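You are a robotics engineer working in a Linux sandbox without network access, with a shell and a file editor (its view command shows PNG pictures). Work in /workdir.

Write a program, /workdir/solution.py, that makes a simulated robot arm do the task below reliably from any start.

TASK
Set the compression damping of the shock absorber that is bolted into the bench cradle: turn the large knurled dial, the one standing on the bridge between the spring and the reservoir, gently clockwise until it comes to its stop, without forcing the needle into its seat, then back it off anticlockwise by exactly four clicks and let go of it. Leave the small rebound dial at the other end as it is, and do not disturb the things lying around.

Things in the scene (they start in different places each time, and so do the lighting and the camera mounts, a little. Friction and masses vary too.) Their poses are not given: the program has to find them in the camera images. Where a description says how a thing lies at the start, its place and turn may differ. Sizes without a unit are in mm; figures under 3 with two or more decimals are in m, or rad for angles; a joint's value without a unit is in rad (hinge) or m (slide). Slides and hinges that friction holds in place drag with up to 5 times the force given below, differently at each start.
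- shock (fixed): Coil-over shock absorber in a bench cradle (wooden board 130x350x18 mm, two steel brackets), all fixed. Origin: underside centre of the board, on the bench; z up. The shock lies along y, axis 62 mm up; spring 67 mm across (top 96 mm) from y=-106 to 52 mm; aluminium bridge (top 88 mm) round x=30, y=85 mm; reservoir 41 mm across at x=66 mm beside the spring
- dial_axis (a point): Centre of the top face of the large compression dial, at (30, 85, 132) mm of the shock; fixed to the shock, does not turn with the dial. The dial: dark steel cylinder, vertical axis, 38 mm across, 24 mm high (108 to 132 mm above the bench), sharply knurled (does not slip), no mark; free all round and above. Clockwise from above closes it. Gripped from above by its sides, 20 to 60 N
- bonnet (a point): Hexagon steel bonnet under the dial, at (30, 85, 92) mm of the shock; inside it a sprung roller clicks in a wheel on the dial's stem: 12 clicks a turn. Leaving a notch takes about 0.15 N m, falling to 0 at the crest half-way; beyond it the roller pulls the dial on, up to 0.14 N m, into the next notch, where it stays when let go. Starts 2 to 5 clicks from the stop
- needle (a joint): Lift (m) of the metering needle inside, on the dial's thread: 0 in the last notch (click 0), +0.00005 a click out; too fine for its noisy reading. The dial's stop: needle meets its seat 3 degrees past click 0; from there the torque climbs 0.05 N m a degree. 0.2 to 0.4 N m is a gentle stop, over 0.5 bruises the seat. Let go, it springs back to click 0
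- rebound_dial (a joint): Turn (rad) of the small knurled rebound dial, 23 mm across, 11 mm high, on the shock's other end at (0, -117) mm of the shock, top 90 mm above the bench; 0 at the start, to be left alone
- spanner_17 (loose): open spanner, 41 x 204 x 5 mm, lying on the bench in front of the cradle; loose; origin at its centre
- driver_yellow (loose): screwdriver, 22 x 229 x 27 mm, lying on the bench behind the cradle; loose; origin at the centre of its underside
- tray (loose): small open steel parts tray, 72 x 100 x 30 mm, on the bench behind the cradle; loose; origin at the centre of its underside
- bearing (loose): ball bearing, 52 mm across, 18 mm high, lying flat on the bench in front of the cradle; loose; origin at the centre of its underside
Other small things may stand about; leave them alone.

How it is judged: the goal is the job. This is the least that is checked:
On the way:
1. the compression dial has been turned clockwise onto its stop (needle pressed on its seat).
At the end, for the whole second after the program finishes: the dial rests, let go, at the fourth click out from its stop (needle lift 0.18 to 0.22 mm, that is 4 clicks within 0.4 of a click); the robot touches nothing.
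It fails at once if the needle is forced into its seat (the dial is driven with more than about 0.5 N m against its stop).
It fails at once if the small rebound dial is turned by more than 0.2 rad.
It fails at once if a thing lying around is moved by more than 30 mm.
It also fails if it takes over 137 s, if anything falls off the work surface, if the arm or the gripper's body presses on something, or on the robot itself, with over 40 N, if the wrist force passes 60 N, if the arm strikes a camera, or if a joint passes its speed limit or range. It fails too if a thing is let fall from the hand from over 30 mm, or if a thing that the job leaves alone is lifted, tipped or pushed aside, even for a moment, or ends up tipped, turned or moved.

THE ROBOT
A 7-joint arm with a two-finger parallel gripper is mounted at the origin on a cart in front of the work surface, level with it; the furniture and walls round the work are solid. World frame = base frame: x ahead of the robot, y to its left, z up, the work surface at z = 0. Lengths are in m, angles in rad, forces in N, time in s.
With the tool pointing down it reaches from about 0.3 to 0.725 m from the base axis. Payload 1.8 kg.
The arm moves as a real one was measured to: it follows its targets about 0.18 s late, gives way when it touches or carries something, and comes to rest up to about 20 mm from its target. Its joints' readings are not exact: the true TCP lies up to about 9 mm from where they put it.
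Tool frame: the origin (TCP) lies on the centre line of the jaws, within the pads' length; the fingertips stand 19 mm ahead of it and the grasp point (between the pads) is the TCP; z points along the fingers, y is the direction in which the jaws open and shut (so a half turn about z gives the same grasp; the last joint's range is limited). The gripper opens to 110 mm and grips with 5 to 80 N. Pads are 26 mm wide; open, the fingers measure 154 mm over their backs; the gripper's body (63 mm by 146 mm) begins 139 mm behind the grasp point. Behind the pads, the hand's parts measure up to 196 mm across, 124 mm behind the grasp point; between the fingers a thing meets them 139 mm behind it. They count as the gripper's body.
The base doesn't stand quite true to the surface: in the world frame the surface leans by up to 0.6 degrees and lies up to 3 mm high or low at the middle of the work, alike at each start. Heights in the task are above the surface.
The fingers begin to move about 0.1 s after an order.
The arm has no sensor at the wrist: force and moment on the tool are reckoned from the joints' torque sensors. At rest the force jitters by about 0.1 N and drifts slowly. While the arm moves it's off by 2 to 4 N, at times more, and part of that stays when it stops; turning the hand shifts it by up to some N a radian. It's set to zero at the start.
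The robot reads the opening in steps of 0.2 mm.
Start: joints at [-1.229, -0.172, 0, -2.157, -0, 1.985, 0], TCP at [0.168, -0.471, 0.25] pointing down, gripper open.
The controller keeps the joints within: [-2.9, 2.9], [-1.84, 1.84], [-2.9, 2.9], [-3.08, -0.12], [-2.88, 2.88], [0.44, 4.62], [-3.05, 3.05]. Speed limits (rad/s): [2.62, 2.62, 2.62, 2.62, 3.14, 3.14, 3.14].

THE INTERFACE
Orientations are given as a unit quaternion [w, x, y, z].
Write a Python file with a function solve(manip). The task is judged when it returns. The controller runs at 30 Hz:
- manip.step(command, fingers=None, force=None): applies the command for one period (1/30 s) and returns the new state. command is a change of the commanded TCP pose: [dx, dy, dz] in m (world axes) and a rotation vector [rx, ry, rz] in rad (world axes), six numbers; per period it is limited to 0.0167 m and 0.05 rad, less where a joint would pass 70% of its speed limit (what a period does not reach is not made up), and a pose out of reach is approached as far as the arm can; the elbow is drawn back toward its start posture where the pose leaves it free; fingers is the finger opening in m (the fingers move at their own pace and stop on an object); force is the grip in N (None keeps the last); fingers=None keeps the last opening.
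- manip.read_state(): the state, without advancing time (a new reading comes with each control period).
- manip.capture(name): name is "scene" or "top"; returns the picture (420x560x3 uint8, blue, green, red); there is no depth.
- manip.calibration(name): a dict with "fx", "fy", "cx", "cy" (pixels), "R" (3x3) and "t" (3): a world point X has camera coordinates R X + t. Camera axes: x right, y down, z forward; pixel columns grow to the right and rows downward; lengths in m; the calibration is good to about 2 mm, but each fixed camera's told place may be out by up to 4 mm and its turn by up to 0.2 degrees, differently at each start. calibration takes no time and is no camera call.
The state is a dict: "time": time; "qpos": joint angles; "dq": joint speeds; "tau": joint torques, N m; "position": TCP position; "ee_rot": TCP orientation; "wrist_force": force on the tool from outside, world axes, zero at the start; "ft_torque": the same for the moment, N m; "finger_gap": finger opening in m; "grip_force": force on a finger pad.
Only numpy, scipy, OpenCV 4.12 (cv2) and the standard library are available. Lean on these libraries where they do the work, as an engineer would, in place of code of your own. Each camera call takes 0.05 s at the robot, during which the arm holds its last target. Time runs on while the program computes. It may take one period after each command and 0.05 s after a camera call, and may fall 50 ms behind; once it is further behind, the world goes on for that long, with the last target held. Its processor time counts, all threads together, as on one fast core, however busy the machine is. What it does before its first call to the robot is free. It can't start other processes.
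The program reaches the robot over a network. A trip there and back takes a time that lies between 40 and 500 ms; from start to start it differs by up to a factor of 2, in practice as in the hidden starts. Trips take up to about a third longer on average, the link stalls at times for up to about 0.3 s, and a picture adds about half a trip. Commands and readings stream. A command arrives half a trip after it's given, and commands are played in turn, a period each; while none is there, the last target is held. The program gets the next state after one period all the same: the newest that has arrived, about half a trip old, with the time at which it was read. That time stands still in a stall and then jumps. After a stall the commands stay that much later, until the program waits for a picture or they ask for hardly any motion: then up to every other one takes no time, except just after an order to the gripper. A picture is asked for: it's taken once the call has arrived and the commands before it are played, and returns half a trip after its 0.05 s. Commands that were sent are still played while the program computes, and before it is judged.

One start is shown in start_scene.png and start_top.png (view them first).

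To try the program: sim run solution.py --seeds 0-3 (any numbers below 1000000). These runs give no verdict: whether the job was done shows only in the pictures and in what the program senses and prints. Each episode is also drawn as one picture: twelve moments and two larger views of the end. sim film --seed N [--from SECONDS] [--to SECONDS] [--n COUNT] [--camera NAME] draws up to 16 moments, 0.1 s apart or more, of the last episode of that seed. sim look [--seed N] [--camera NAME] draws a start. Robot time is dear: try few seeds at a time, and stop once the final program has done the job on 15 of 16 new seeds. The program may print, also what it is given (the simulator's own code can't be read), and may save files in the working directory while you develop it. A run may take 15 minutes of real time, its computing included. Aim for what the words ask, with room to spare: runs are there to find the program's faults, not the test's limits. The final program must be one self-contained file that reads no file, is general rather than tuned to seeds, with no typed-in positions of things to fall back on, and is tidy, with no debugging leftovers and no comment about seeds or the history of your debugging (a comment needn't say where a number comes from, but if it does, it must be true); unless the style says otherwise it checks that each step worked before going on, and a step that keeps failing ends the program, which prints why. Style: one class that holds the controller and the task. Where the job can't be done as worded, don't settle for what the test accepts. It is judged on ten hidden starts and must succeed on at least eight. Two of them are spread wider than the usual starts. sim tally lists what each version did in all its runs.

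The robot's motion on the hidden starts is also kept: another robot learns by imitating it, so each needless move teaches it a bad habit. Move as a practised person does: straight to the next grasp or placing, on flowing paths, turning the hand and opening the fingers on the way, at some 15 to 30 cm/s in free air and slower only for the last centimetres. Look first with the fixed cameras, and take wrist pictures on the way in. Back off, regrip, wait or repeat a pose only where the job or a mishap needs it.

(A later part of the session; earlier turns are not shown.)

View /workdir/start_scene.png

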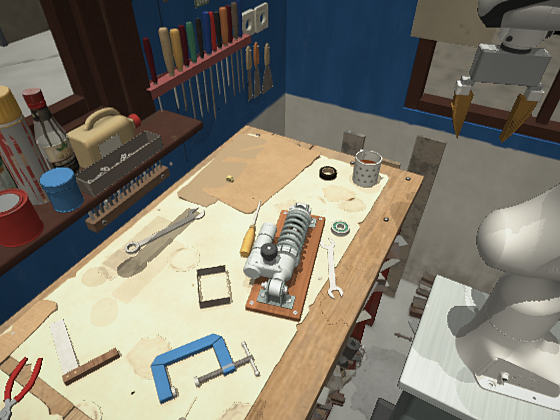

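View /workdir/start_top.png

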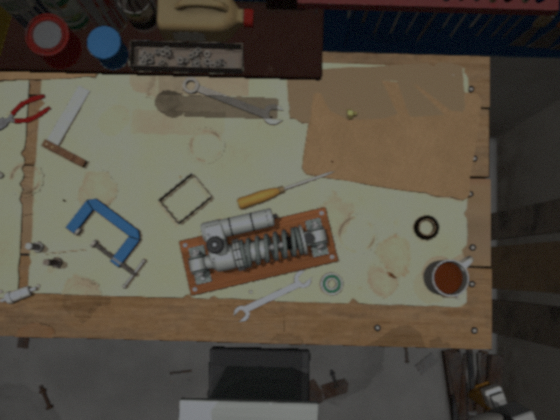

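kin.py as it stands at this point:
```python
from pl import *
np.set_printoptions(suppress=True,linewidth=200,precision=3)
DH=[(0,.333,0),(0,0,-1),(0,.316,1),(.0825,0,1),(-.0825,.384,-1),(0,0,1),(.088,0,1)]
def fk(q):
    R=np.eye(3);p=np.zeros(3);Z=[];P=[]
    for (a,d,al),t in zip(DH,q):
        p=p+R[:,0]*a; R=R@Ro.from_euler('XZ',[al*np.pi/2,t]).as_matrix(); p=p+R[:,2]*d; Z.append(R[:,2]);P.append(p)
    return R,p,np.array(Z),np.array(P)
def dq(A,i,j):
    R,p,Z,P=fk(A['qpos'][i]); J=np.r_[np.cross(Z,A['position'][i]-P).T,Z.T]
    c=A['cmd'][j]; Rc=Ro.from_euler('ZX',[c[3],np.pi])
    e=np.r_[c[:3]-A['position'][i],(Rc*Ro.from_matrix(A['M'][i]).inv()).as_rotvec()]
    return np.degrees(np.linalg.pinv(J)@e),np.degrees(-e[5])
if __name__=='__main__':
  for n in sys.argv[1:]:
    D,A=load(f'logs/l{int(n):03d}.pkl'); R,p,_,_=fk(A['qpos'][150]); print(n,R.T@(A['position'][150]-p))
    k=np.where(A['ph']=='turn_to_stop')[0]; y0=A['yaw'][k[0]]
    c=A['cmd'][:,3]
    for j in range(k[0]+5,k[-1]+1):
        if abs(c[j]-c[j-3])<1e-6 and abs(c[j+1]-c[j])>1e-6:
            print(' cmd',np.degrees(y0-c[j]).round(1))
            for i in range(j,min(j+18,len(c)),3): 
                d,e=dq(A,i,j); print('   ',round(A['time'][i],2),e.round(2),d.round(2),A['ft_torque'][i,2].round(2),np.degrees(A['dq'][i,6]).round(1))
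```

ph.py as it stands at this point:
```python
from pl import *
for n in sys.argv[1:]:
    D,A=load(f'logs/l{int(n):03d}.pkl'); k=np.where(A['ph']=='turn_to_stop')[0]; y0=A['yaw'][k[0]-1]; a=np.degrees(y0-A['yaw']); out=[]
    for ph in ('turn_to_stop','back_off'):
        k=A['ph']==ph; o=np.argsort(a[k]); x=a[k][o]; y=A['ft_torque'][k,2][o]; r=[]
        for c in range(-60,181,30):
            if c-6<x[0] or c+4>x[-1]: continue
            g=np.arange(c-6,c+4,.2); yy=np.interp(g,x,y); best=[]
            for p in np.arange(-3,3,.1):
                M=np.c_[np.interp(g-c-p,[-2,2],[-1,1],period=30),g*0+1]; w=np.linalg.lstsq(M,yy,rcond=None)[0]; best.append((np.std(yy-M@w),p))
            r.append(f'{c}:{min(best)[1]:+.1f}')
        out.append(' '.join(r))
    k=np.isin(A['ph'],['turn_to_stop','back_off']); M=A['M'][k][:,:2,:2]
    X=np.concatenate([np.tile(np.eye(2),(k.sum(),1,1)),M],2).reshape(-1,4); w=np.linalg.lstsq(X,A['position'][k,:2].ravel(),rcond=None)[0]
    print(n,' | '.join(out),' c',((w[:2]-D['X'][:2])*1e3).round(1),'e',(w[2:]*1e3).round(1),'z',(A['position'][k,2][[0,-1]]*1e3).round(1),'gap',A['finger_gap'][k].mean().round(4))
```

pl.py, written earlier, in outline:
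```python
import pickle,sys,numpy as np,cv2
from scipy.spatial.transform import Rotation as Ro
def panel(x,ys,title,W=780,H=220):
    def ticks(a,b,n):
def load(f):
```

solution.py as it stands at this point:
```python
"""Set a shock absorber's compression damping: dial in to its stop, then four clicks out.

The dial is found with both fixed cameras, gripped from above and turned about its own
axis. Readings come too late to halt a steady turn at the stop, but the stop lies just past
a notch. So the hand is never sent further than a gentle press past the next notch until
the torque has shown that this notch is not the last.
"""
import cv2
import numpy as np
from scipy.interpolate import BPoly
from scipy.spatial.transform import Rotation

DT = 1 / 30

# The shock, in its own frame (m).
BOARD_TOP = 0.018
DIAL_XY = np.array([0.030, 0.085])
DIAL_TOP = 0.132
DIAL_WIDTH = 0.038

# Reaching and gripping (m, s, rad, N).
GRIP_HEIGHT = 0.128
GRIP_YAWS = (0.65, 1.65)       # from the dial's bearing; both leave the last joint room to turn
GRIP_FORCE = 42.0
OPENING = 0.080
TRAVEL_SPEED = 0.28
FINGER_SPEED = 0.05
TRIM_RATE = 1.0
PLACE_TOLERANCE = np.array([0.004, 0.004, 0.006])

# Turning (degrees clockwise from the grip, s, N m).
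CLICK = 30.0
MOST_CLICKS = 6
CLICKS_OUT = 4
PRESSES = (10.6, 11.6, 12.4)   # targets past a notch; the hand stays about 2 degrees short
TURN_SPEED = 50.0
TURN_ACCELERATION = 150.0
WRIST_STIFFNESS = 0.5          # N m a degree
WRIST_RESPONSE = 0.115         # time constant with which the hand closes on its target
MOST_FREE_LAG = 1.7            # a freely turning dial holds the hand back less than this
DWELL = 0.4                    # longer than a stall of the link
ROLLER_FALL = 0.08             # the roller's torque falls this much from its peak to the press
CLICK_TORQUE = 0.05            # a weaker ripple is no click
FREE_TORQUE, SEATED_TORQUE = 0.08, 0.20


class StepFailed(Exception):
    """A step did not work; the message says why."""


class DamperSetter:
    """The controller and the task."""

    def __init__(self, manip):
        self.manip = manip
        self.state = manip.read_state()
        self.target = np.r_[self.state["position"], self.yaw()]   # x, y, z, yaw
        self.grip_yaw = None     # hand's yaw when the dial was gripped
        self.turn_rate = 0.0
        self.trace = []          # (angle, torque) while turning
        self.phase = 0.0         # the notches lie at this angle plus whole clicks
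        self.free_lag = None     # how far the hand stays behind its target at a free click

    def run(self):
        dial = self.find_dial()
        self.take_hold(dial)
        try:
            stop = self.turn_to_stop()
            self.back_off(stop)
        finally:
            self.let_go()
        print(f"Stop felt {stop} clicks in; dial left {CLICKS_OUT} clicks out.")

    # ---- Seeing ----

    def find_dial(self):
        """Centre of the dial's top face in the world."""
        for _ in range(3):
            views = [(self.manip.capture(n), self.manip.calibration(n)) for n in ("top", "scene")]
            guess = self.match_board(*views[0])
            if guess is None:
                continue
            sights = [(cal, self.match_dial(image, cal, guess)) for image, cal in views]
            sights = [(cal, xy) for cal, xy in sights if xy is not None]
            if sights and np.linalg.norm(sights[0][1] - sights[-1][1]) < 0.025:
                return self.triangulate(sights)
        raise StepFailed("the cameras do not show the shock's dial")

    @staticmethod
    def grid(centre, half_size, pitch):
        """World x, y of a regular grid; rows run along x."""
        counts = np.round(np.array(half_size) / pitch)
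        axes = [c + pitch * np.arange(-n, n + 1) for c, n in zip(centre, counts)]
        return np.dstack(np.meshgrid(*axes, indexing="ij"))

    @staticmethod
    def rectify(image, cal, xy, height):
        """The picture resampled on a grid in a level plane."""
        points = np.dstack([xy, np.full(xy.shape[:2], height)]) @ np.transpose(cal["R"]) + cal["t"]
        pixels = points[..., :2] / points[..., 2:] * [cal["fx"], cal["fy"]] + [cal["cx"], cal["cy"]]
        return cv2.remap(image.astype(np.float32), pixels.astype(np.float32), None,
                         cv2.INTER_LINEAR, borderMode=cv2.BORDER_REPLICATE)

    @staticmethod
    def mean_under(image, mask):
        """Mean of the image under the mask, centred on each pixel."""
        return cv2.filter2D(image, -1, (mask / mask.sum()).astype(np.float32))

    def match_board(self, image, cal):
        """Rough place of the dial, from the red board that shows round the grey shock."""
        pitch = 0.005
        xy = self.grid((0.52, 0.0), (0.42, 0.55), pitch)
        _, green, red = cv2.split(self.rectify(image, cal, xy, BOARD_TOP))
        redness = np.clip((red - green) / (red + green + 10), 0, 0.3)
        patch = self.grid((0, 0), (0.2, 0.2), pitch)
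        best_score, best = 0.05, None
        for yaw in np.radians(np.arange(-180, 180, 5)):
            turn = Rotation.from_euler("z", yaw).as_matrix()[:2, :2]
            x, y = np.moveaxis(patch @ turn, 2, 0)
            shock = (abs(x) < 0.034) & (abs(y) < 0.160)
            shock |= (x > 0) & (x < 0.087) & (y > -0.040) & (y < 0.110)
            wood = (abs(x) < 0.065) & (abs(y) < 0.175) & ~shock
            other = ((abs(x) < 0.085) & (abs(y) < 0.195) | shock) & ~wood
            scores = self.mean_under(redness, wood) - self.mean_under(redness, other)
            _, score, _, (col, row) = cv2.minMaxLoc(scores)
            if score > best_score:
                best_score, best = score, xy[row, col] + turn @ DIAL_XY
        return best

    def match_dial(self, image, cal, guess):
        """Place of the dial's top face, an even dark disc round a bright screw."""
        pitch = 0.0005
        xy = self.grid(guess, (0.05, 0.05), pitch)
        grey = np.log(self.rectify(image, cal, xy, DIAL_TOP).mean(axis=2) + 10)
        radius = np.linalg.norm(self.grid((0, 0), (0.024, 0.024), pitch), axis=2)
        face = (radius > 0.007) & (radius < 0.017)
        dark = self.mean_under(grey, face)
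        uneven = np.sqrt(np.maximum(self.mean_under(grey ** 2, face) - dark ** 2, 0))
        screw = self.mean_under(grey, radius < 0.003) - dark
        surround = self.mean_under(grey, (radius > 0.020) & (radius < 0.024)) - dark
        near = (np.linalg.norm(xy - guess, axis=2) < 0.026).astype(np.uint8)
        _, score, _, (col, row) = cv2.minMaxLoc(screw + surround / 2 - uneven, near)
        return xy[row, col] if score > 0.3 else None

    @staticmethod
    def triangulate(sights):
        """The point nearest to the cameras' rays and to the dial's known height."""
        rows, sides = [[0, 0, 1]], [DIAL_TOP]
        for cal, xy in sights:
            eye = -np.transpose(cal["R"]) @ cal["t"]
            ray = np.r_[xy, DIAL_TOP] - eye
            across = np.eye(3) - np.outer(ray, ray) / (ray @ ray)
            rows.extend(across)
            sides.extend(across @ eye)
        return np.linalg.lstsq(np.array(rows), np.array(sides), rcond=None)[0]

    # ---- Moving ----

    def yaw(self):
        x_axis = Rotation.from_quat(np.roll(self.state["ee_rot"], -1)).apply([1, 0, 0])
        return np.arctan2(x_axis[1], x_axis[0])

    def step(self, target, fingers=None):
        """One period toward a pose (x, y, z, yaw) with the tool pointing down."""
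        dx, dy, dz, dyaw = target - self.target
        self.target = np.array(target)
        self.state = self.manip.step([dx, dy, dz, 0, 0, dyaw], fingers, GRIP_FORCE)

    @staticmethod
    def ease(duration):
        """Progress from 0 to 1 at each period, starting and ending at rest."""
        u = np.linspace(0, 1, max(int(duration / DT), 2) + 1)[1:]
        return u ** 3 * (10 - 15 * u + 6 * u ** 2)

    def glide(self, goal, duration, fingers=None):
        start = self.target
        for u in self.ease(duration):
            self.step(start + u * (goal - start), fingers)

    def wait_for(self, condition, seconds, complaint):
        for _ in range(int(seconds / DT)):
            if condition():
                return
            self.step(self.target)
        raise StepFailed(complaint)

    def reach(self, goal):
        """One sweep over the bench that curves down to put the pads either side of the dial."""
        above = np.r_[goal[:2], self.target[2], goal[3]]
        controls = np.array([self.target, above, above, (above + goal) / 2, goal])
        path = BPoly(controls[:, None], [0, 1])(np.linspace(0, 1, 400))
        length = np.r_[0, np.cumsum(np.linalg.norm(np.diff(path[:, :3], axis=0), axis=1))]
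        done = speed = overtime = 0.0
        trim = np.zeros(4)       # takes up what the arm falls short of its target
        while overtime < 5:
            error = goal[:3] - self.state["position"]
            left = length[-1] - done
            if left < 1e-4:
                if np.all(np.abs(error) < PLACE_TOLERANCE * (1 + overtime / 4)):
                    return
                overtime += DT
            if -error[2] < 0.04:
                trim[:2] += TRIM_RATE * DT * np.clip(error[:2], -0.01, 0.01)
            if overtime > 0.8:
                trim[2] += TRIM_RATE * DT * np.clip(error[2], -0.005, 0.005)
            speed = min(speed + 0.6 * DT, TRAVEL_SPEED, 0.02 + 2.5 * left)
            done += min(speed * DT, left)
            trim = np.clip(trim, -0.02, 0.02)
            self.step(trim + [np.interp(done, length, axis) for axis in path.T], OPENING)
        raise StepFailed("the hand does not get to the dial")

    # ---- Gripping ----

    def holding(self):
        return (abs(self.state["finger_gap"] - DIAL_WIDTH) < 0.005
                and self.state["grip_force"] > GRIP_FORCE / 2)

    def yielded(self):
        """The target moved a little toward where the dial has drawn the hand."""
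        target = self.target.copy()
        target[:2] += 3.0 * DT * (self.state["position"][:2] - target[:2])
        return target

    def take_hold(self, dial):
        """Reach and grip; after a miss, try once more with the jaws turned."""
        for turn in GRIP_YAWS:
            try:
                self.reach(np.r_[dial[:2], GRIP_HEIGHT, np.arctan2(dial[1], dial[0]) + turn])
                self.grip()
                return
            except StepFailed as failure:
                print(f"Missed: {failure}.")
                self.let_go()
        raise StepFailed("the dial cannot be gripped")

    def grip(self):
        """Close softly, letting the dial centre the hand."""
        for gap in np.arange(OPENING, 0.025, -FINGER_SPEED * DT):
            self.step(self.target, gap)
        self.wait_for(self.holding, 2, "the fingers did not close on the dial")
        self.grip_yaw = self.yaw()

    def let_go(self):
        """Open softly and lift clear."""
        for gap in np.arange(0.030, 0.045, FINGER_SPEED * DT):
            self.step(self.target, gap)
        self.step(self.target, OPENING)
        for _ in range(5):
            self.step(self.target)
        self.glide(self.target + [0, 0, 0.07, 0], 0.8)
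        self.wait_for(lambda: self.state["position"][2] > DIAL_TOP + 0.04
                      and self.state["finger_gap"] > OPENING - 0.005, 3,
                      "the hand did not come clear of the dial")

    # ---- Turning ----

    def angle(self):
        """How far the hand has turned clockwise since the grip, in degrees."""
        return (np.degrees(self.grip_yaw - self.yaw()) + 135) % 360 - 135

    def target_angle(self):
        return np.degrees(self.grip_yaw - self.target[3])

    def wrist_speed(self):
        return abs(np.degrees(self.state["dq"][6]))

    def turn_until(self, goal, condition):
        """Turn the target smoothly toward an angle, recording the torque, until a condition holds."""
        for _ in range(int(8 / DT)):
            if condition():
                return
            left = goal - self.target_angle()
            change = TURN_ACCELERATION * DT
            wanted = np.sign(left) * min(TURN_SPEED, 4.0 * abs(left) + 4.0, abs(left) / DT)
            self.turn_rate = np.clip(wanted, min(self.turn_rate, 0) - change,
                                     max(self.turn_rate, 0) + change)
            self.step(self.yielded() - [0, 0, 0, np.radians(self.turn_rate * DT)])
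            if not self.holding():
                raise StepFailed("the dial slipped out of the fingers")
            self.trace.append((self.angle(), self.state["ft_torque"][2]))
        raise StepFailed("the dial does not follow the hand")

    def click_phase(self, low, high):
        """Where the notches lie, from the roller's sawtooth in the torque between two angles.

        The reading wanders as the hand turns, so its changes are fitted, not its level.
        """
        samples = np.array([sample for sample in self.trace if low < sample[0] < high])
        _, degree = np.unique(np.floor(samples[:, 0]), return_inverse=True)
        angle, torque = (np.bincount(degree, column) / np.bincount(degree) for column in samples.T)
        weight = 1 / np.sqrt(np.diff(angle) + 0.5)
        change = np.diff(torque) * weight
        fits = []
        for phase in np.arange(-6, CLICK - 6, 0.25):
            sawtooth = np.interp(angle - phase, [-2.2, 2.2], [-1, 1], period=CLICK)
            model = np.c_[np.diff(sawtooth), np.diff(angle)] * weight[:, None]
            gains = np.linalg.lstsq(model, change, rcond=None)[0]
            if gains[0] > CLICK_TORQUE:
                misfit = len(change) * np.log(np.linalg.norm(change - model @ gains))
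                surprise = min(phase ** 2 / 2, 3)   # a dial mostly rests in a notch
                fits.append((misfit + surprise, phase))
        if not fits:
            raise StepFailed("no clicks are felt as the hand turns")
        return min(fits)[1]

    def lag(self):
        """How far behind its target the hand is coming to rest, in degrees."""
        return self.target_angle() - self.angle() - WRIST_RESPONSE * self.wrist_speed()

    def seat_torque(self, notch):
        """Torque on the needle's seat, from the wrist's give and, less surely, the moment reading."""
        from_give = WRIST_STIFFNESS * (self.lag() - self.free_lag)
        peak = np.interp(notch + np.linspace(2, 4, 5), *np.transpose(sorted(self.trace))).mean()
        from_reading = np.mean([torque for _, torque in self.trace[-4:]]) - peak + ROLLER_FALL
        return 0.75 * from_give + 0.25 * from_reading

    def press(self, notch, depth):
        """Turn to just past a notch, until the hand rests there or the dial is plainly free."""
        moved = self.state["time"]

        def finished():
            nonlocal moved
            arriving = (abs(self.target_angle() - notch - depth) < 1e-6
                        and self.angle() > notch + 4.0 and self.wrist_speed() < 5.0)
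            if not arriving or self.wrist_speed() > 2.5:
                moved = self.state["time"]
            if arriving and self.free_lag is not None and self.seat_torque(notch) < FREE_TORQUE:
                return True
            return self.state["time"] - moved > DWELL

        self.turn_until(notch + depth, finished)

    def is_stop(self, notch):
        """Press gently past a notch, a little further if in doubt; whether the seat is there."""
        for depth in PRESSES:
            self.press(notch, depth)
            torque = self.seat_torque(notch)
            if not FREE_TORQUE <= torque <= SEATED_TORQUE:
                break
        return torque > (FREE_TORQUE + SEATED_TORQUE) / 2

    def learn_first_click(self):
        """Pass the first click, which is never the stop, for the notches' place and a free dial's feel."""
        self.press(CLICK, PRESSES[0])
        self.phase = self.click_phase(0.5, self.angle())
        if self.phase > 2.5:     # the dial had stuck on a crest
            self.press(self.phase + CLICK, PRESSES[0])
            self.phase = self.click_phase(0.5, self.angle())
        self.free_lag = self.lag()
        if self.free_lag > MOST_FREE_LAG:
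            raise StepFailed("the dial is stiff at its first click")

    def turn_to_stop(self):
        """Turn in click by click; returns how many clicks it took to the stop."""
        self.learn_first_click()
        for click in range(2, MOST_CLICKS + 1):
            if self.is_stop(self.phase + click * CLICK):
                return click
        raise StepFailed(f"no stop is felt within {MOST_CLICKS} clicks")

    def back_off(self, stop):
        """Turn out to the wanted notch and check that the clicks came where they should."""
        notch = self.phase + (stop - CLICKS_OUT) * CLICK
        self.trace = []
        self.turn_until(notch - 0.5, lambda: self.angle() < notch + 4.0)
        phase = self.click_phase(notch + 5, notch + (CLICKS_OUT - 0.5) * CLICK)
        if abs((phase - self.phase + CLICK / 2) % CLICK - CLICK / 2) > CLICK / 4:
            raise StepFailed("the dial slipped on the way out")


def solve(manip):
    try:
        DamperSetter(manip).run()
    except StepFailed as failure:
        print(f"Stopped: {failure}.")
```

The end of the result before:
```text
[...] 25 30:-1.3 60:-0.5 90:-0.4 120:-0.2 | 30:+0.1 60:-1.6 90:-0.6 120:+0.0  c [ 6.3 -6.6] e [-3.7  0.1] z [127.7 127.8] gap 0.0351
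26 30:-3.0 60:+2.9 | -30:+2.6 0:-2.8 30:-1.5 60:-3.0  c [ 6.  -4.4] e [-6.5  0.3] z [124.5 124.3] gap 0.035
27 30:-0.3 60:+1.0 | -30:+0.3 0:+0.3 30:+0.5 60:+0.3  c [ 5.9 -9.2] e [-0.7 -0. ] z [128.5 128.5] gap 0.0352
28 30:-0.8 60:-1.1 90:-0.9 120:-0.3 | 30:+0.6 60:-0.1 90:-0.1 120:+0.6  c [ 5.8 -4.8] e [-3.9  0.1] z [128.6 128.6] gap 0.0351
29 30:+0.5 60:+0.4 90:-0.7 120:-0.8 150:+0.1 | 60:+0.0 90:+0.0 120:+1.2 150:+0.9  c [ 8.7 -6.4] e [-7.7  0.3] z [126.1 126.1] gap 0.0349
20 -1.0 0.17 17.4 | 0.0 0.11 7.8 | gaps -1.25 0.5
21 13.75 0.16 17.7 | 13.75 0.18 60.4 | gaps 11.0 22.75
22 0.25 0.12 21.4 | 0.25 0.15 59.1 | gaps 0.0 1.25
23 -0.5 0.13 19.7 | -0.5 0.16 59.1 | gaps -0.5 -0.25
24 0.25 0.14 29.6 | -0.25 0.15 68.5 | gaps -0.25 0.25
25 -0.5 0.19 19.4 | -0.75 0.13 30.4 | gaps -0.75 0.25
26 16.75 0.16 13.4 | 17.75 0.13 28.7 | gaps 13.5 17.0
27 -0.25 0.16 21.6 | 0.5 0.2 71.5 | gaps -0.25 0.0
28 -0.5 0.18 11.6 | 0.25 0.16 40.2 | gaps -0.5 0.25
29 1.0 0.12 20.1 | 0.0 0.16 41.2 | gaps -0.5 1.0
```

```bash
cd /workdir; cat > k2.py <<'E'
from kin import *
for n in sys.argv[1:]:
    D,A=load(f'logs/l{int(n):03d}.pkl'); print(n,D['X'],A['qpos'][230].round(2))
    k=np.where(A['ph']=='turn_to_stop')[0]; y0=A['yaw'][k[0]]; c=A['cmd'][:,3]
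    for j in range(k[0]+5,k[-1]+1):
        if abs(c[j]-c[j-3])<1e-6 and abs(c[j+1]-c[j])>1e-6:
            d,e=dq(A,j,j); v=.115*np.degrees(A['dq'][j,6])
            print('   ',np.degrees(y0-c[j]).round(0),'lag',(e-v).round(2),'q7',(d[6]-v).round(2),d[:6].round(2),np.degrees(A['M'][j,:2,2]).round(2),np.degrees(A['dq'][j,[0,2,4]]).round(1),(A['cmd'][j,:3]-A['position'][j])*1e3)
E
python3 k2.py $(seq 18 29)
```

```text
18 [0.538 0.019 0.132] [-0.04  0.08  0.07 -2.2  -0.01  2.27  0.06]
    41.0 lag 1.19 q7 0.85 [-0.05 -0.05 -0.08 -0.09  0.33  0.11] [-0.07 -0.25] [ 1.1 -1.   0.1] [ 0.006 -0.07  -0.025]
    70.0 lag 1.22 q7 0.89 [-0.03 -0.05 -0.1  -0.09  0.31  0.1 ] [-0.06 -0.23] [ 0.6 -0.5 -0.1] [-0.032 -0.221 -0.027]
    100.0 lag 1.25 q7 0.85 [-0.04  0.05 -0.11  0.07  0.38 -0.11] [ 0.09 -0.28] [-0.1 -0.1 -0.1] [-0.19  -0.154 -0.12 ]
    130.0 lag 1.63 q7 1.19 [-0.06  0.21 -0.1   0.33  0.45 -0.39] [ 0.28 -0.33] [-0.1  0.1 -0. ] [-0.072 -0.011 -0.114]
19 [0.565 0.108 0.132] [ 0.12  0.18  0.05 -2.06 -0.02  2.24  0.05]
    41.0 lag 1.26 q7 0.88 [-0.04  0.01 -0.09  0.21  0.39 -0.31] [ 0.15 -0.26] [ 0.8 -0.8  0.2] [ 0.029 -0.076  1.043]
    70.0 lag 1.26 q7 0.9 [-0.01  0.01 -0.14  0.2   0.36 -0.31] [ 0.16 -0.23] [-0.  -0.  -0.2] [ 0.002 -0.287  0.988]
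    100.0 lag 1.24 q7 0.82 [-0.02  0.12 -0.13  0.4   0.42 -0.57] [ 0.34 -0.25] [0.  0.  0.1] [-0.193 -0.196  0.972]
    130.0 lag 1.71 q7 1.14 [-0.08  0.27 -0.12  0.65  0.59 -0.85] [ 0.53 -0.35] [ 0.2 -0.2  0.2] [-0.117 -0.034  0.947]
20 [0.559 0.08  0.131] [ 0.07  0.15  0.06 -2.1  -0.02  2.24  0.05]
    41.0 lag 1.23 q7 0.92 [-0.03 -0.2  -0.09 -0.18  0.32  0.16] [-0.15 -0.25] [ 0.9 -0.9  0.2] [ 0.025 -0.096  0.858]
    70.0 lag 1.23 q7 0.95 [ 0.01 -0.2  -0.13 -0.17  0.26  0.13] [-0.13 -0.2 ] [ 0.1 -0.  -0. ] [-0.044 -0.346  0.837]
    100.0 lag 1.81 q7 1.47 [ 0.   -0.02 -0.13  0.11  0.35 -0.2 ] [ 0.1  -0.25] [ 0.1 -0.1 -0. ] [-0.077 -0.071  0.753]
21 [0.582 0.068 0.131] [ 0.06  0.21  0.05 -2.02 -0.02  2.22  0.06]
    41.0 lag 0.84 q7 0.49 [-0.08 -0.4  -0.07 -0.45  0.36  0.44] [-0.36 -0.3 ] [ 0.7 -0.6 -0.1] [ 0.049 -0.181  1.281]
    54.0 lag 1.22 q7 0.92 [-0.02 -0.41 -0.1  -0.46  0.31  0.44] [-0.37 -0.26] [0.  0.1 0.1] [ 0.014 -0.13   1.3  ]
    84.0 lag 1.84 q7 1.64 [ 0.09 -0.22 -0.16 -0.15  0.2   0.07] [-0.13 -0.14] [ 0.1 -0.1  0.7] [-0.091 -0.145  1.251]
22 [ 0.488 -0.038  0.13 ] [-0.18 -0.06  0.09 -2.36  0.02  2.31  0.02]
    41.0 lag 0.77 q7 1.3 [ 0.03  0.15  0.16  0.09 -0.51 -0.05] [0.15 0.36] [ 1.3 -1.3  0.2] [-0.001 -0.02  -0.698]
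    71.0 lag 0.74 q7 1.36 [ 0.03  0.15  0.19  0.09 -0.61 -0.05] [0.16 0.44] [ 0.8 -0.9 -0.2] [-0.006 -0.098 -0.674]
    101.0 lag 0.71 q7 1.39 [ 0.03  0.18  0.21  0.14 -0.66 -0.13] [0.22 0.47] [ 0.   0.  -0.1] [-0.1   -0.067 -0.681]
    131.0 lag 1.25 q7 1.95 [ 0.04  0.25  0.21  0.26 -0.67 -0.25] [0.3  0.46] [ 0.5 -0.4  0.1] [-0.032  0.001 -0.644]
23 [0.537 0.057 0.132] [ 0.03  0.08  0.07 -2.19 -0.01  2.27  0.05]
    41.0 lag 1.19 q7 0.89 [-0.04 -0.15 -0.07 -0.25  0.28  0.3 ] [-0.18 -0.22] [ 1.  -0.9 -0.2] [ 0.021 -0.116 -0.003]
    70.0 lag 1.21 q7 0.94 [-0.02 -0.14 -0.1  -0.23  0.24  0.25] [-0.15 -0.19] [ 0.6 -0.5  0. ] [-0.073 -0.342 -0.034]
    100.0 lag 1.24 q7 0.88 [-0.04  0.01 -0.1   0.01  0.34 -0.06] [ 0.08 -0.25] [ 0.1 -0.1 -0.1] [-0.249 -0.235 -0.112]
    130.0 lag 1.22 q7 0.81 [-0.05  0.21 -0.1   0.34  0.41 -0.47] [ 0.36 -0.27] [0.2 0.1 0. ] [-0.342 -0.078 -0.077]
    160.0 lag 1.61 q7 1.15 [-0.06  0.43 -0.1   0.7   0.47 -0.85] [ 0.6  -0.29] [-0.1  0.1 -0.1] [-0.11   0.029 -0.067]
24 [ 0.584 -0.079  0.132] [-0.17  0.22  0.03 -2.   -0.01  2.21  0.02]
    41.0 lag 1.27 q7 1.11 [ 0.05 -0.43 -0.13 -0.55  0.15  0.56] [-0.46 -0.02] [ 0.3 -0.2 -0.1] [ 0.002 -0.339  1.089]
    71.0 lag 1.31 q7 1.14 [ 0.07 -0.32 -0.18 -0.36  0.1   0.28] [-0.25 -0.01] [ 0.1 -0.1 -0.1] [-0.46  -0.809  0.981]
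    101.0 lag 1.34 q7 1.07 [ 0.04  0.1  -0.18  0.39  0.23 -0.68] [ 0.35 -0.2 ] [-0.   0.1  0.1] [-0.89  -0.522  1.01 ]
    131.0 lag 1.29 q7 0.84 [-0.02  0.41 -0.15  0.97  0.47 -1.4 ] [ 0.79 -0.44] [-0.1  0.2 -0.2] [-1.142  0.008  1.017]
    161.0 lag 1.74 q7 1.09 [-0.12  0.72 -0.11  1.48  0.71 -1.83] [ 0.99 -0.64] [ 0.1 -0.1  0.3] [-0.304  0.137  0.977]
25 [0.548 0.017 0.133] [-0.04  0.1   0.06 -2.16 -0.01  2.26  0.05]
    41.0 lag 1.21 q7 0.88 [-0.04  0.01 -0.08  0.05  0.32 -0.07] [ 0.03 -0.24] [ 1.1 -0.9  0.1] [ 0.014 -0.122  0.222]
    70.0 lag 1.23 q7 0.92 [-0.02  0.03 -0.12  0.08  0.28 -0.12] [ 0.07 -0.2 ] [ 0.2 -0.3 -0. ] [-0.105 -0.364  0.141]
    100.0 lag 1.23 q7 0.82 [-0.06  0.22 -0.09  0.39  0.41 -0.48] [ 0.32 -0.3 ] [-0. -0.  0.] [-0.078 -0.064  0.131]
    101.0 lag 1.19 q7 0.77 [-0.05  0.23 -0.1   0.41  0.41 -0.49] [ 0.32 -0.3 ] [-0.1 -0.1 -0. ] [-0.042 -0.03   0.131]
    130.0 lag 1.76 q7 1.28 [-0.05  0.42 -0.11  0.74  0.48 -0.91] [ 0.6  -0.34] [-0.1 -0.   0.1] [-0.138 -0.016  0.127]
26 [0.63  0.122 0.131] [ 0.16  0.37  0.03 -1.79 -0.02  2.15 -0.1 ]
    41.0 lag 0.94 q7 0.76 [ 0.02 -0.77 -0.11 -0.76  0.19  0.61] [-0.59 -0.23] [ 0.   0.  -0.1] [ 0.092 -0.201  3.544]
    57.0 lag 1.23 q7 1.05 [ 0.07 -0.76 -0.15 -0.75  0.2   0.59] [-0.57 -0.23] [ 0.1 -0.  -0. ] [ 0.004 -0.133  3.503]
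    88.0 lag 1.85 q7 1.78 [ 0.23 -0.44 -0.26 -0.2   0.09 -0.03] [-0.22 -0.04] [0.1 0.2 0.2] [-0.107 -0.184  3.432]
27 [0.481 0.039 0.132] [-0.04 -0.08  0.1  -2.39  0.02  2.32  0.01]
    41.0 lag 0.79 q7 1.31 [ 0.    0.37  0.17  0.46 -0.51 -0.5 ] [0.4  0.37] [ 1.4 -1.4 -0. ] [-0.    -0.009 -0.522]
    70.0 lag 1.33 q7 2.05 [ 0.    0.37  0.24  0.45 -0.69 -0.49] [0.39 0.51] [ 0.9 -1.   0. ] [-0.004 -0.02  -0.509]
28 [ 0.505 -0.006  0.13 ] [-0.11 -0.02  0.09 -2.31  0.01  2.29  0.04]
    41.0 lag 0.92 q7 1.25 [ 0.04  0.07  0.07 -0.02 -0.34  0.08] [0.02 0.25] [ 1.5 -1.2 -0. ] [ 0.005 -0.118 -0.665]
    70.0 lag 0.96 q7 1.3 [ 0.03  0.09  0.07  0.01 -0.37  0.03] [0.07 0.27] [ 0.8 -0.8 -0. ] [-0.137 -0.406 -0.754]
    100.0 lag 0.85 q7 1.24 [ 0.04  0.24  0.08  0.25 -0.41 -0.3 ] [0.3  0.28] [ 0.3 -0.7  0.2] [-0.313 -0.242 -0.733]
    130.0 lag 1.34 q7 1.78 [ 0.06  0.47  0.09  0.59 -0.44 -0.67] [0.56 0.29] [ 0.3 -0.1  0.1] [-0.135 -0.011 -0.758]
29 [0.605 0.065 0.132] [ 0.06  0.27  0.03 -1.93 -0.01  2.19 -0.01]
    41.0 lag 1.2 q7 0.92 [ 0.   -0.47 -0.12 -0.47  0.28  0.42] [-0.4  -0.22] [ 0.2 -0.4  0.2] [ 0.086 -0.272  1.934]
    72.0 lag 1.29 q7 1.07 [ 0.08 -0.39 -0.2  -0.34  0.18  0.21] [-0.25 -0.12] [ 0.1  0.1 -0. ] [-0.204 -0.716  1.834]
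    102.0 lag 1.28 q7 1.0 [ 0.06 -0.08 -0.2   0.23  0.25 -0.53] [ 0.22 -0.14] [-0.   0.   0.2] [-0.656 -0.616  1.914]
    132.0 lag 1.31 q7 0.85 [-0.02  0.28 -0.16  0.89  0.49 -1.3 ] [ 0.72 -0.28] [-0.1  0.  -0. ] [-0.853 -0.211  1.878]
    162.0 lag 1.94 q7 1.28 [-0.11  0.54 -0.13  1.31  0.73 -1.66] [ 0.92 -0.44] [ 0.1  0.1 -0.1] [-0.254  0.046  1.862]
```

```bash
cd /workdir; python3 - <<'E'
s=open('solution.py').read()
a=s.index("    def seat_torque("); b=s.index("    def learn_first_click(")
s=s[:a]+'''    def seat_torques(self, notch):
        """Torque on the needle's seat, gauged twice: by the wrist's give and by the moment reading."""
        give = WRIST_STIFFNESS * (self.lag() - self.free_lag)
        peak = np.interp(notch + np.linspace(2, 4, 5), *np.transpose(sorted(self.trace))).mean()
        reading = np.mean([torque for _, torque in self.trace[-4:]]) - peak + ROLLER_FALL
        return give, reading

    def plainly_free(self, notch):
        give, reading = self.seat_torques(notch)
        return give < FREE_TORQUE and reading < SEATED_TORQUE

    def press(self, notch, depth):
        """Turn to just past a notch, until the hand rests there or the dial is plainly free."""
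        moved = self.state["time"]

        def finished():
            nonlocal moved
            arriving = (abs(self.target_angle() - notch - depth) < 1e-6
                        and self.angle() > notch + 4.0 and self.wrist_speed() < 5.0)
            if not arriving or self.wrist_speed() > 2.5:
                moved = self.state["time"]
            if arriving and self.free_lag is not None and self.plainly_free(notch):
                return True
            return self.state["time"] - moved > dwell

        dwell = DWELL if depth == PRESS else DWELL + ROUND_TRIP
        self.turn_until(notch + depth, finished)

    def is_stop(self, notch):
        """Press gently past a notch, a little further if in doubt; whether the seat is there."""
        self.press(notch, PRESS)
        if self.plainly_free(notch):
            return False
        give, reading = self.seat_torques(notch)
        if give > SEATED_TORQUE and reading > FREE_TORQUE:
            return True
        self.press(notch, DEEPER_PRESS)
        deeper_give, reading = self.seat_torques(notch)
        signs = [deeper_give - give > SEAT_GROWTH, deeper_give > SEATED_TORQUE, reading > SEATED_TORQUE]
        return sum(signs) >= 2

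'''+s[b:]
# a press has arrived only once the hand has really moved on from where it was
s=s.replace('''        moved = self.state["time"]

        def finished''','''        moved = self.state["time"]
        nearly = max(notch + 4.0, self.angle() + 0.6)

        def finished''').replace("self.angle() > notch + 4.0 and","self.angle() > nearly and").replace("moved > dwell","moved > DWELL").replace("        dwell = DWELL if depth == PRESS else DWELL + ROUND_TRIP\n","")
s=s.replace("PRESSES = (10.0, 11.2, 12.2)","X").replace("PRESSES[0]","PRESS")
import re
s=re.sub(r"PRESSES = .*\n","PRESS = 10.6                   # target past a notch; the hand stays about 2 degrees short\nDEEPER_PRESS = 12.0\n",s)
s=s.replace("FREE_TORQUE, SEATED_TORQUE = 0.08, 0.20","FREE_TORQUE = 0.08\nSEATED_TORQUE = 0.17\nSEAT_GROWTH = 0.025            # the seat adds more than this in the deeper press")
s=s.replace('''            self.phase = self.click_phase(0.5, self.angle())
        self.free_lag''','''            self.phase = self.click_phase(0.5, self.angle())
        else:                    # it was gripped in a notch, which is as sure a guide as the fit
            self.phase /= 2
        self.free_lag''')
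s=s.replace('''                self.reach(np.r_[dial[:2], GRIP_HEIGHT, np.arctan2(dial[1], dial[0]) + turn])
                self.grip()
''','''                self.reach(np.r_[dial[:2], GRIP_HEIGHT, np.arctan2(dial[1], dial[0]) + turn])
                self.grip(dial)
''')
s=s.replace('''    def grip(self):''','''    def grip(self, dial):''').replace('''            self.step(self.target, gap)
        self.wait_for(self.holding''','''            trim = self.trim_step(dial) if gap > DIAL_WIDTH + 0.012 else 0
            self.step(self.target + trim, gap)
        self.wait_for(self.holding''')
s=s.replace("trim[:2] += TRIM_RATE * DT * np.clip(error[:2], -0.01, 0.01)","trim += self.trim_step(goal)")
s=s.replace("    def reach(self",'''    def trim_step(self, place):
        """A period's level shift of the target, to take up what the arm falls short of a place."""
        error = np.clip(place[:2] - self.state["position"][:2], -0.008, 0.008)
        return np.r_[TRIM_RATE * DT * error, 0, 0]

    def reach(self''').replace("np.zeros(4)       # takes up what the arm falls short of its target","np.zeros(4)").replace("TRIM_RATE = 1.0","TRIM_RATE = 1.3")
open('solution.py','w').write(s)
w=open('wrap.txt').read()
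w=re.sub(r"        t=self.seat_torque.*\n","        print(n,d,'ang',round(self.angle()-n,1),np.round(self.seat_torques(n),3))\n",w)
open('wrap.txt','w').write(w)
E
cat solution.py wrap.txt > dev.py; sim run dev.py --seeds 11,12,17-22 | grep -v 'drawn\|printed'; python3 ph.py $(seq 30 37)
# fault injection: aim 14 mm off along the pads' width, and force the deeper press
sed 's/^OFFSET=np.zeros(3)/OFFSET=np.array([-.008,-.006,0]); SEATED_TORQUE=0.3/' dev.py > inj.py; sim run inj.py --seeds 3,8 | grep -v 'drawn\|printed';python3 ph.py 38 39
```

```text
seed 11: ran (25.2 s, 0.31 s of it while the program computed)
  peaks (forces smoothed over 0.04 s; joint_speed as a share of its limit): {'wrist_N': 9.94, 'joint_speed': 0.28}
    ref 30.0 1.26
    60.125 10.6 ang 8.9 [0.022 0.021]
    90.125 10.6 ang 8.8 [ 0.037 -0.016]
    120.125 10.6 ang 8.8 [ 0.013 -0.022]
    150.125 10.6 ang 8.9 [0.228 0.262]
    Stop felt 5 clicks in; dial left 4 clicks out.
    log 32 [ 0.584 -0.079  0.132]
seed 12: ran (24.68 s, 0.32 s of it while the program computed)
  peaks (forces smoothed over 0.04 s; joint_speed as a share of its limit): {'wrist_N': 7.06, 'joint_speed': 0.29}
    ref 30.0 1.21
    59.75 10.6 ang 8.9 [ 0.002 -0.073]
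    89.75 10.6 ang 9.4 [0.005 0.304]
    89.75 12.0 ang 10.8 [-0.019  0.27 ]
    119.75 10.6 ang 8.8 [0.275 0.034]
    119.75 12.0 ang 10.1 [0.348 0.043]
    Stop felt 4 clicks in; dial left 4 clicks out.
    log 33 [0.548 0.017 0.133]
seed 17: ran (18.43 s, 0.31 s of it while the program computed)
  peaks (forces smoothed over 0.04 s; joint_speed as a share of its limit): {'wrist_N': 6.51, 'joint_speed': 0.28}
    ref 30.0 1.27
    60.0 10.6 ang 8.7 [0.312 0.36 ]
    Stop felt 2 clicks in; dial left 4 clicks out.
    log 31 [0.581 0.023 0.132]
seed 18: ran (18.99 s, 0.32 s of it while the program computed)
  peaks (forces smoothed over 0.04 s; joint_speed as a share of its limit): {'wrist_N': 6.39, 'joint_speed': 0.28}
    ref 30.0 1.23
    59.875 10.6 ang 8.7 [0.33  0.404]
    Stop felt 2 clicks in; dial left 4 clicks out.
    log 30 [ 0.601 -0.058  0.132]
seed 19: ran (20.26 s, 0.33 s of it while the program computed)
  peaks (forces smoothed over 0.04 s; joint_speed as a share of its limit): {'wrist_N': 6.57, 'joint_speed': 0.28}
    ref 30.0 1.22
    59.75 10.6 ang 8.7 [0.318 0.282]
    Stop felt 2 clicks in; dial left 4 clicks out.
    log 34 [0.582 0.073 0.132]
seed 20: ran (23.99 s, 0.32 s of it while the program computed)
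  peaks (forces smoothed over 0.04 s; joint_speed as a share of its limit): {'wrist_N': 8.71, 'joint_speed': 0.29}
    ref 30.0 0.83
    ref 45.5 1.13
    75.0 10.6 ang 8.9 [0.051 0.012]
    105.0 10.6 ang 8.8 [0.058 0.042]
    135.0 10.6 ang 9.0 [0.222 0.273]
    Stop felt 4 clicks in; dial left 4 clicks out.
    log 35 [ 0.534 -0.039  0.132]
seed 21: ran (24.59 s, 0.32 s of it while the program computed)
  peaks (forces smoothed over 0.04 s; joint_speed as a share of its limit): {'wrist_N': 6.96, 'joint_speed': 0.28}
    ref 30.0 1.23
    59.875 10.6 ang 8.8 [ 0.006 -0.098]
    89.875 10.6 ang 8.8 [0.011 0.048]
    119.875 10.6 ang 9.0 [0.029 0.105]
    149.875 10.6 ang 8.9 [0.201 0.321]
    Stop felt 5 clicks in; dial left 4 clicks out.
    log 36 [0.574 0.013 0.133]
seed 22: ran (23.42 s, 0.33 s of it while the program computed)
  peaks (forces smoothed over 0.04 s; joint_speed as a share of its limit): {'wrist_N': 8.03, 'joint_speed': 0.29}
    ref 30.0 1.25
    60.125 10.6 ang 8.8 [-0.001  0.013]
    90.125 10.6 ang 8.8 [0.022 0.088]
    120.125 10.6 ang 8.8 [0.265 0.019]
    120.125 12.0 ang 10.1 [0.325 0.116]
    Stop felt 4 clicks in; dial left 4 clicks out.
    log 37 [0.561 0.022 0.13 ]
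8 run
30 30:-0.1 60:-1.0 | -30:+0.6 0:+1.3 30:+1.2 60:+0.7  c [ 5.4 -9.2] e [-5.8  0.1] z [126.4 126.2] gap 0.035
31 30:-0.4 60:-0.1 | -30:+0.3 0:+1.1 30:+1.0 60:-0.6  c [ 6.6 -8.2] e [-4.6 -0. ] z [127.  126.8] gap 0.0351
32 30:+0.1 60:-0.7 90:-0.9 120:+0.1 150:+0.0 | 60:-0.4 90:-0.5 120:+0.1 150:+0.5  c [ 9.4 -5.5] e [-11.    0.3] z [126.9 127. ] gap 0.0347
33 30:-1.3 60:-0.5 90:-0.7 120:-1.7 | 30:-0.1 60:-1.3 90:+0.3 120:-0.5  c [ 6.4 -6.6] e [-4.2  0.1] z [127.8 127.8] gap 0.0351
34 30:-0.2 60:-0.8 | -30:+0.6 0:+0.6 30:+0.6 60:-0.2  c [ 6.8 -8. ] e [-5.2  0.1] z [126.4 126.2] gap 0.035
35 30:-2.0 60:+2.1 90:+0.7 120:-1.5 | 30:-3.0 60:-2.7 90:+1.5 120:-2.0  c [ 6.8 -1.4] e [-7.9  0.2] z [127.7 127.8] gap 0.035
36 30:-0.6 60:-1.7 90:-1.7 120:+0.3 150:+0.7 | 60:+0.1 90:+0.1 120:+0.5 150:+2.3  c [ 3.9 -7.2] e [-3.3  0.1] z [127.1 127.1] gap 0.0351
37 30:+1.0 60:-0.4 90:-0.4 120:+0.3 | 30:-0.5 60:-1.4 90:+0.5 120:-2.0  c [ 8.3 -4.4] e [-7.5  0.2] z [127.7 127.7] gap 0.035
seed 3: ran (19.17 s, 0.32 s of it while the program computed)
  peaks (forces smoothed over 0.04 s; joint_speed as a share of its limit): {'wrist_N': 8.97, 'joint_speed': 0.29}
    ref 30.0 1.15
    59.875 10.6 ang 8.8 [0.274 0.221]
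    59.875 12.0 ang 10.2 [0.319 0.296]
    Stop felt 2 clicks in; dial left 4 clicks out.
    log 38 [ 0.535 -0.057  0.132]
seed 8: ran (24.65 s, 0.32 s of it while the program computed)
  peaks (forces smoothed over 0.04 s; joint_speed as a share of its limit): {'wrist_N': 11.04, 'joint_speed': 0.29}
    ref 30.0 1.2
    59.875 10.6 ang 8.7 [ 0.073 -0.008]
    89.875 10.6 ang 8.8 [0.053 0.02 ]
    119.875 10.6 ang 8.9 [ 0.016 -0.002]
    149.875 10.6 ang 9.1 [0.151 0.21 ]
    149.875 12.0 ang 10.3 [0.224 0.309]
    Stop felt 5 clicks in; dial left 4 clicks out.
    log 39 [0.537 0.057 0.132]
2 run
38 30:-0.5 60:-0.9 | -30:-0.9 0:-0.5 30:-0.6 60:-0.7  c [ 3.1 -2.9] e [-13.8  -0.1] z [128. 128.] gap 0.0338
39 30:-0.2 60:-0.4 90:-0.2 120:-0.3 150:+0.5 | 60:-0.6 90:-1.3 120:+0.3 150:+0.4  c [ 4.7 -4.1] e [-13.5   0.3] z [127.7 128. ] gap 0.034
```

```bash
cd /workdir; python3 - <<'E'
from pl import *
R=[]
for n in (32,30,35,37,27,26):
    D,A=load(f'logs/l{n:03d}.pkl'); k=(A['time']>3.6)&(A['time']<7.5); t=A['time'][k]; g=[*D['X'][:2],.128]
    R.append(panel(t,[*np.clip((A['position'][k]-g)*1e3,-12,12).T,*np.clip((A['cmd'][k,:2]-g[:2])*1e3,-12,12).T],f'{n} {D["X"].round(2)}',H=300))
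cv2.imwrite('pics/pl.png',np.hstack([np.vstack(R[:3]),np.vstack(R[3:])]))
E
```

View /workdir/pics/pl.png

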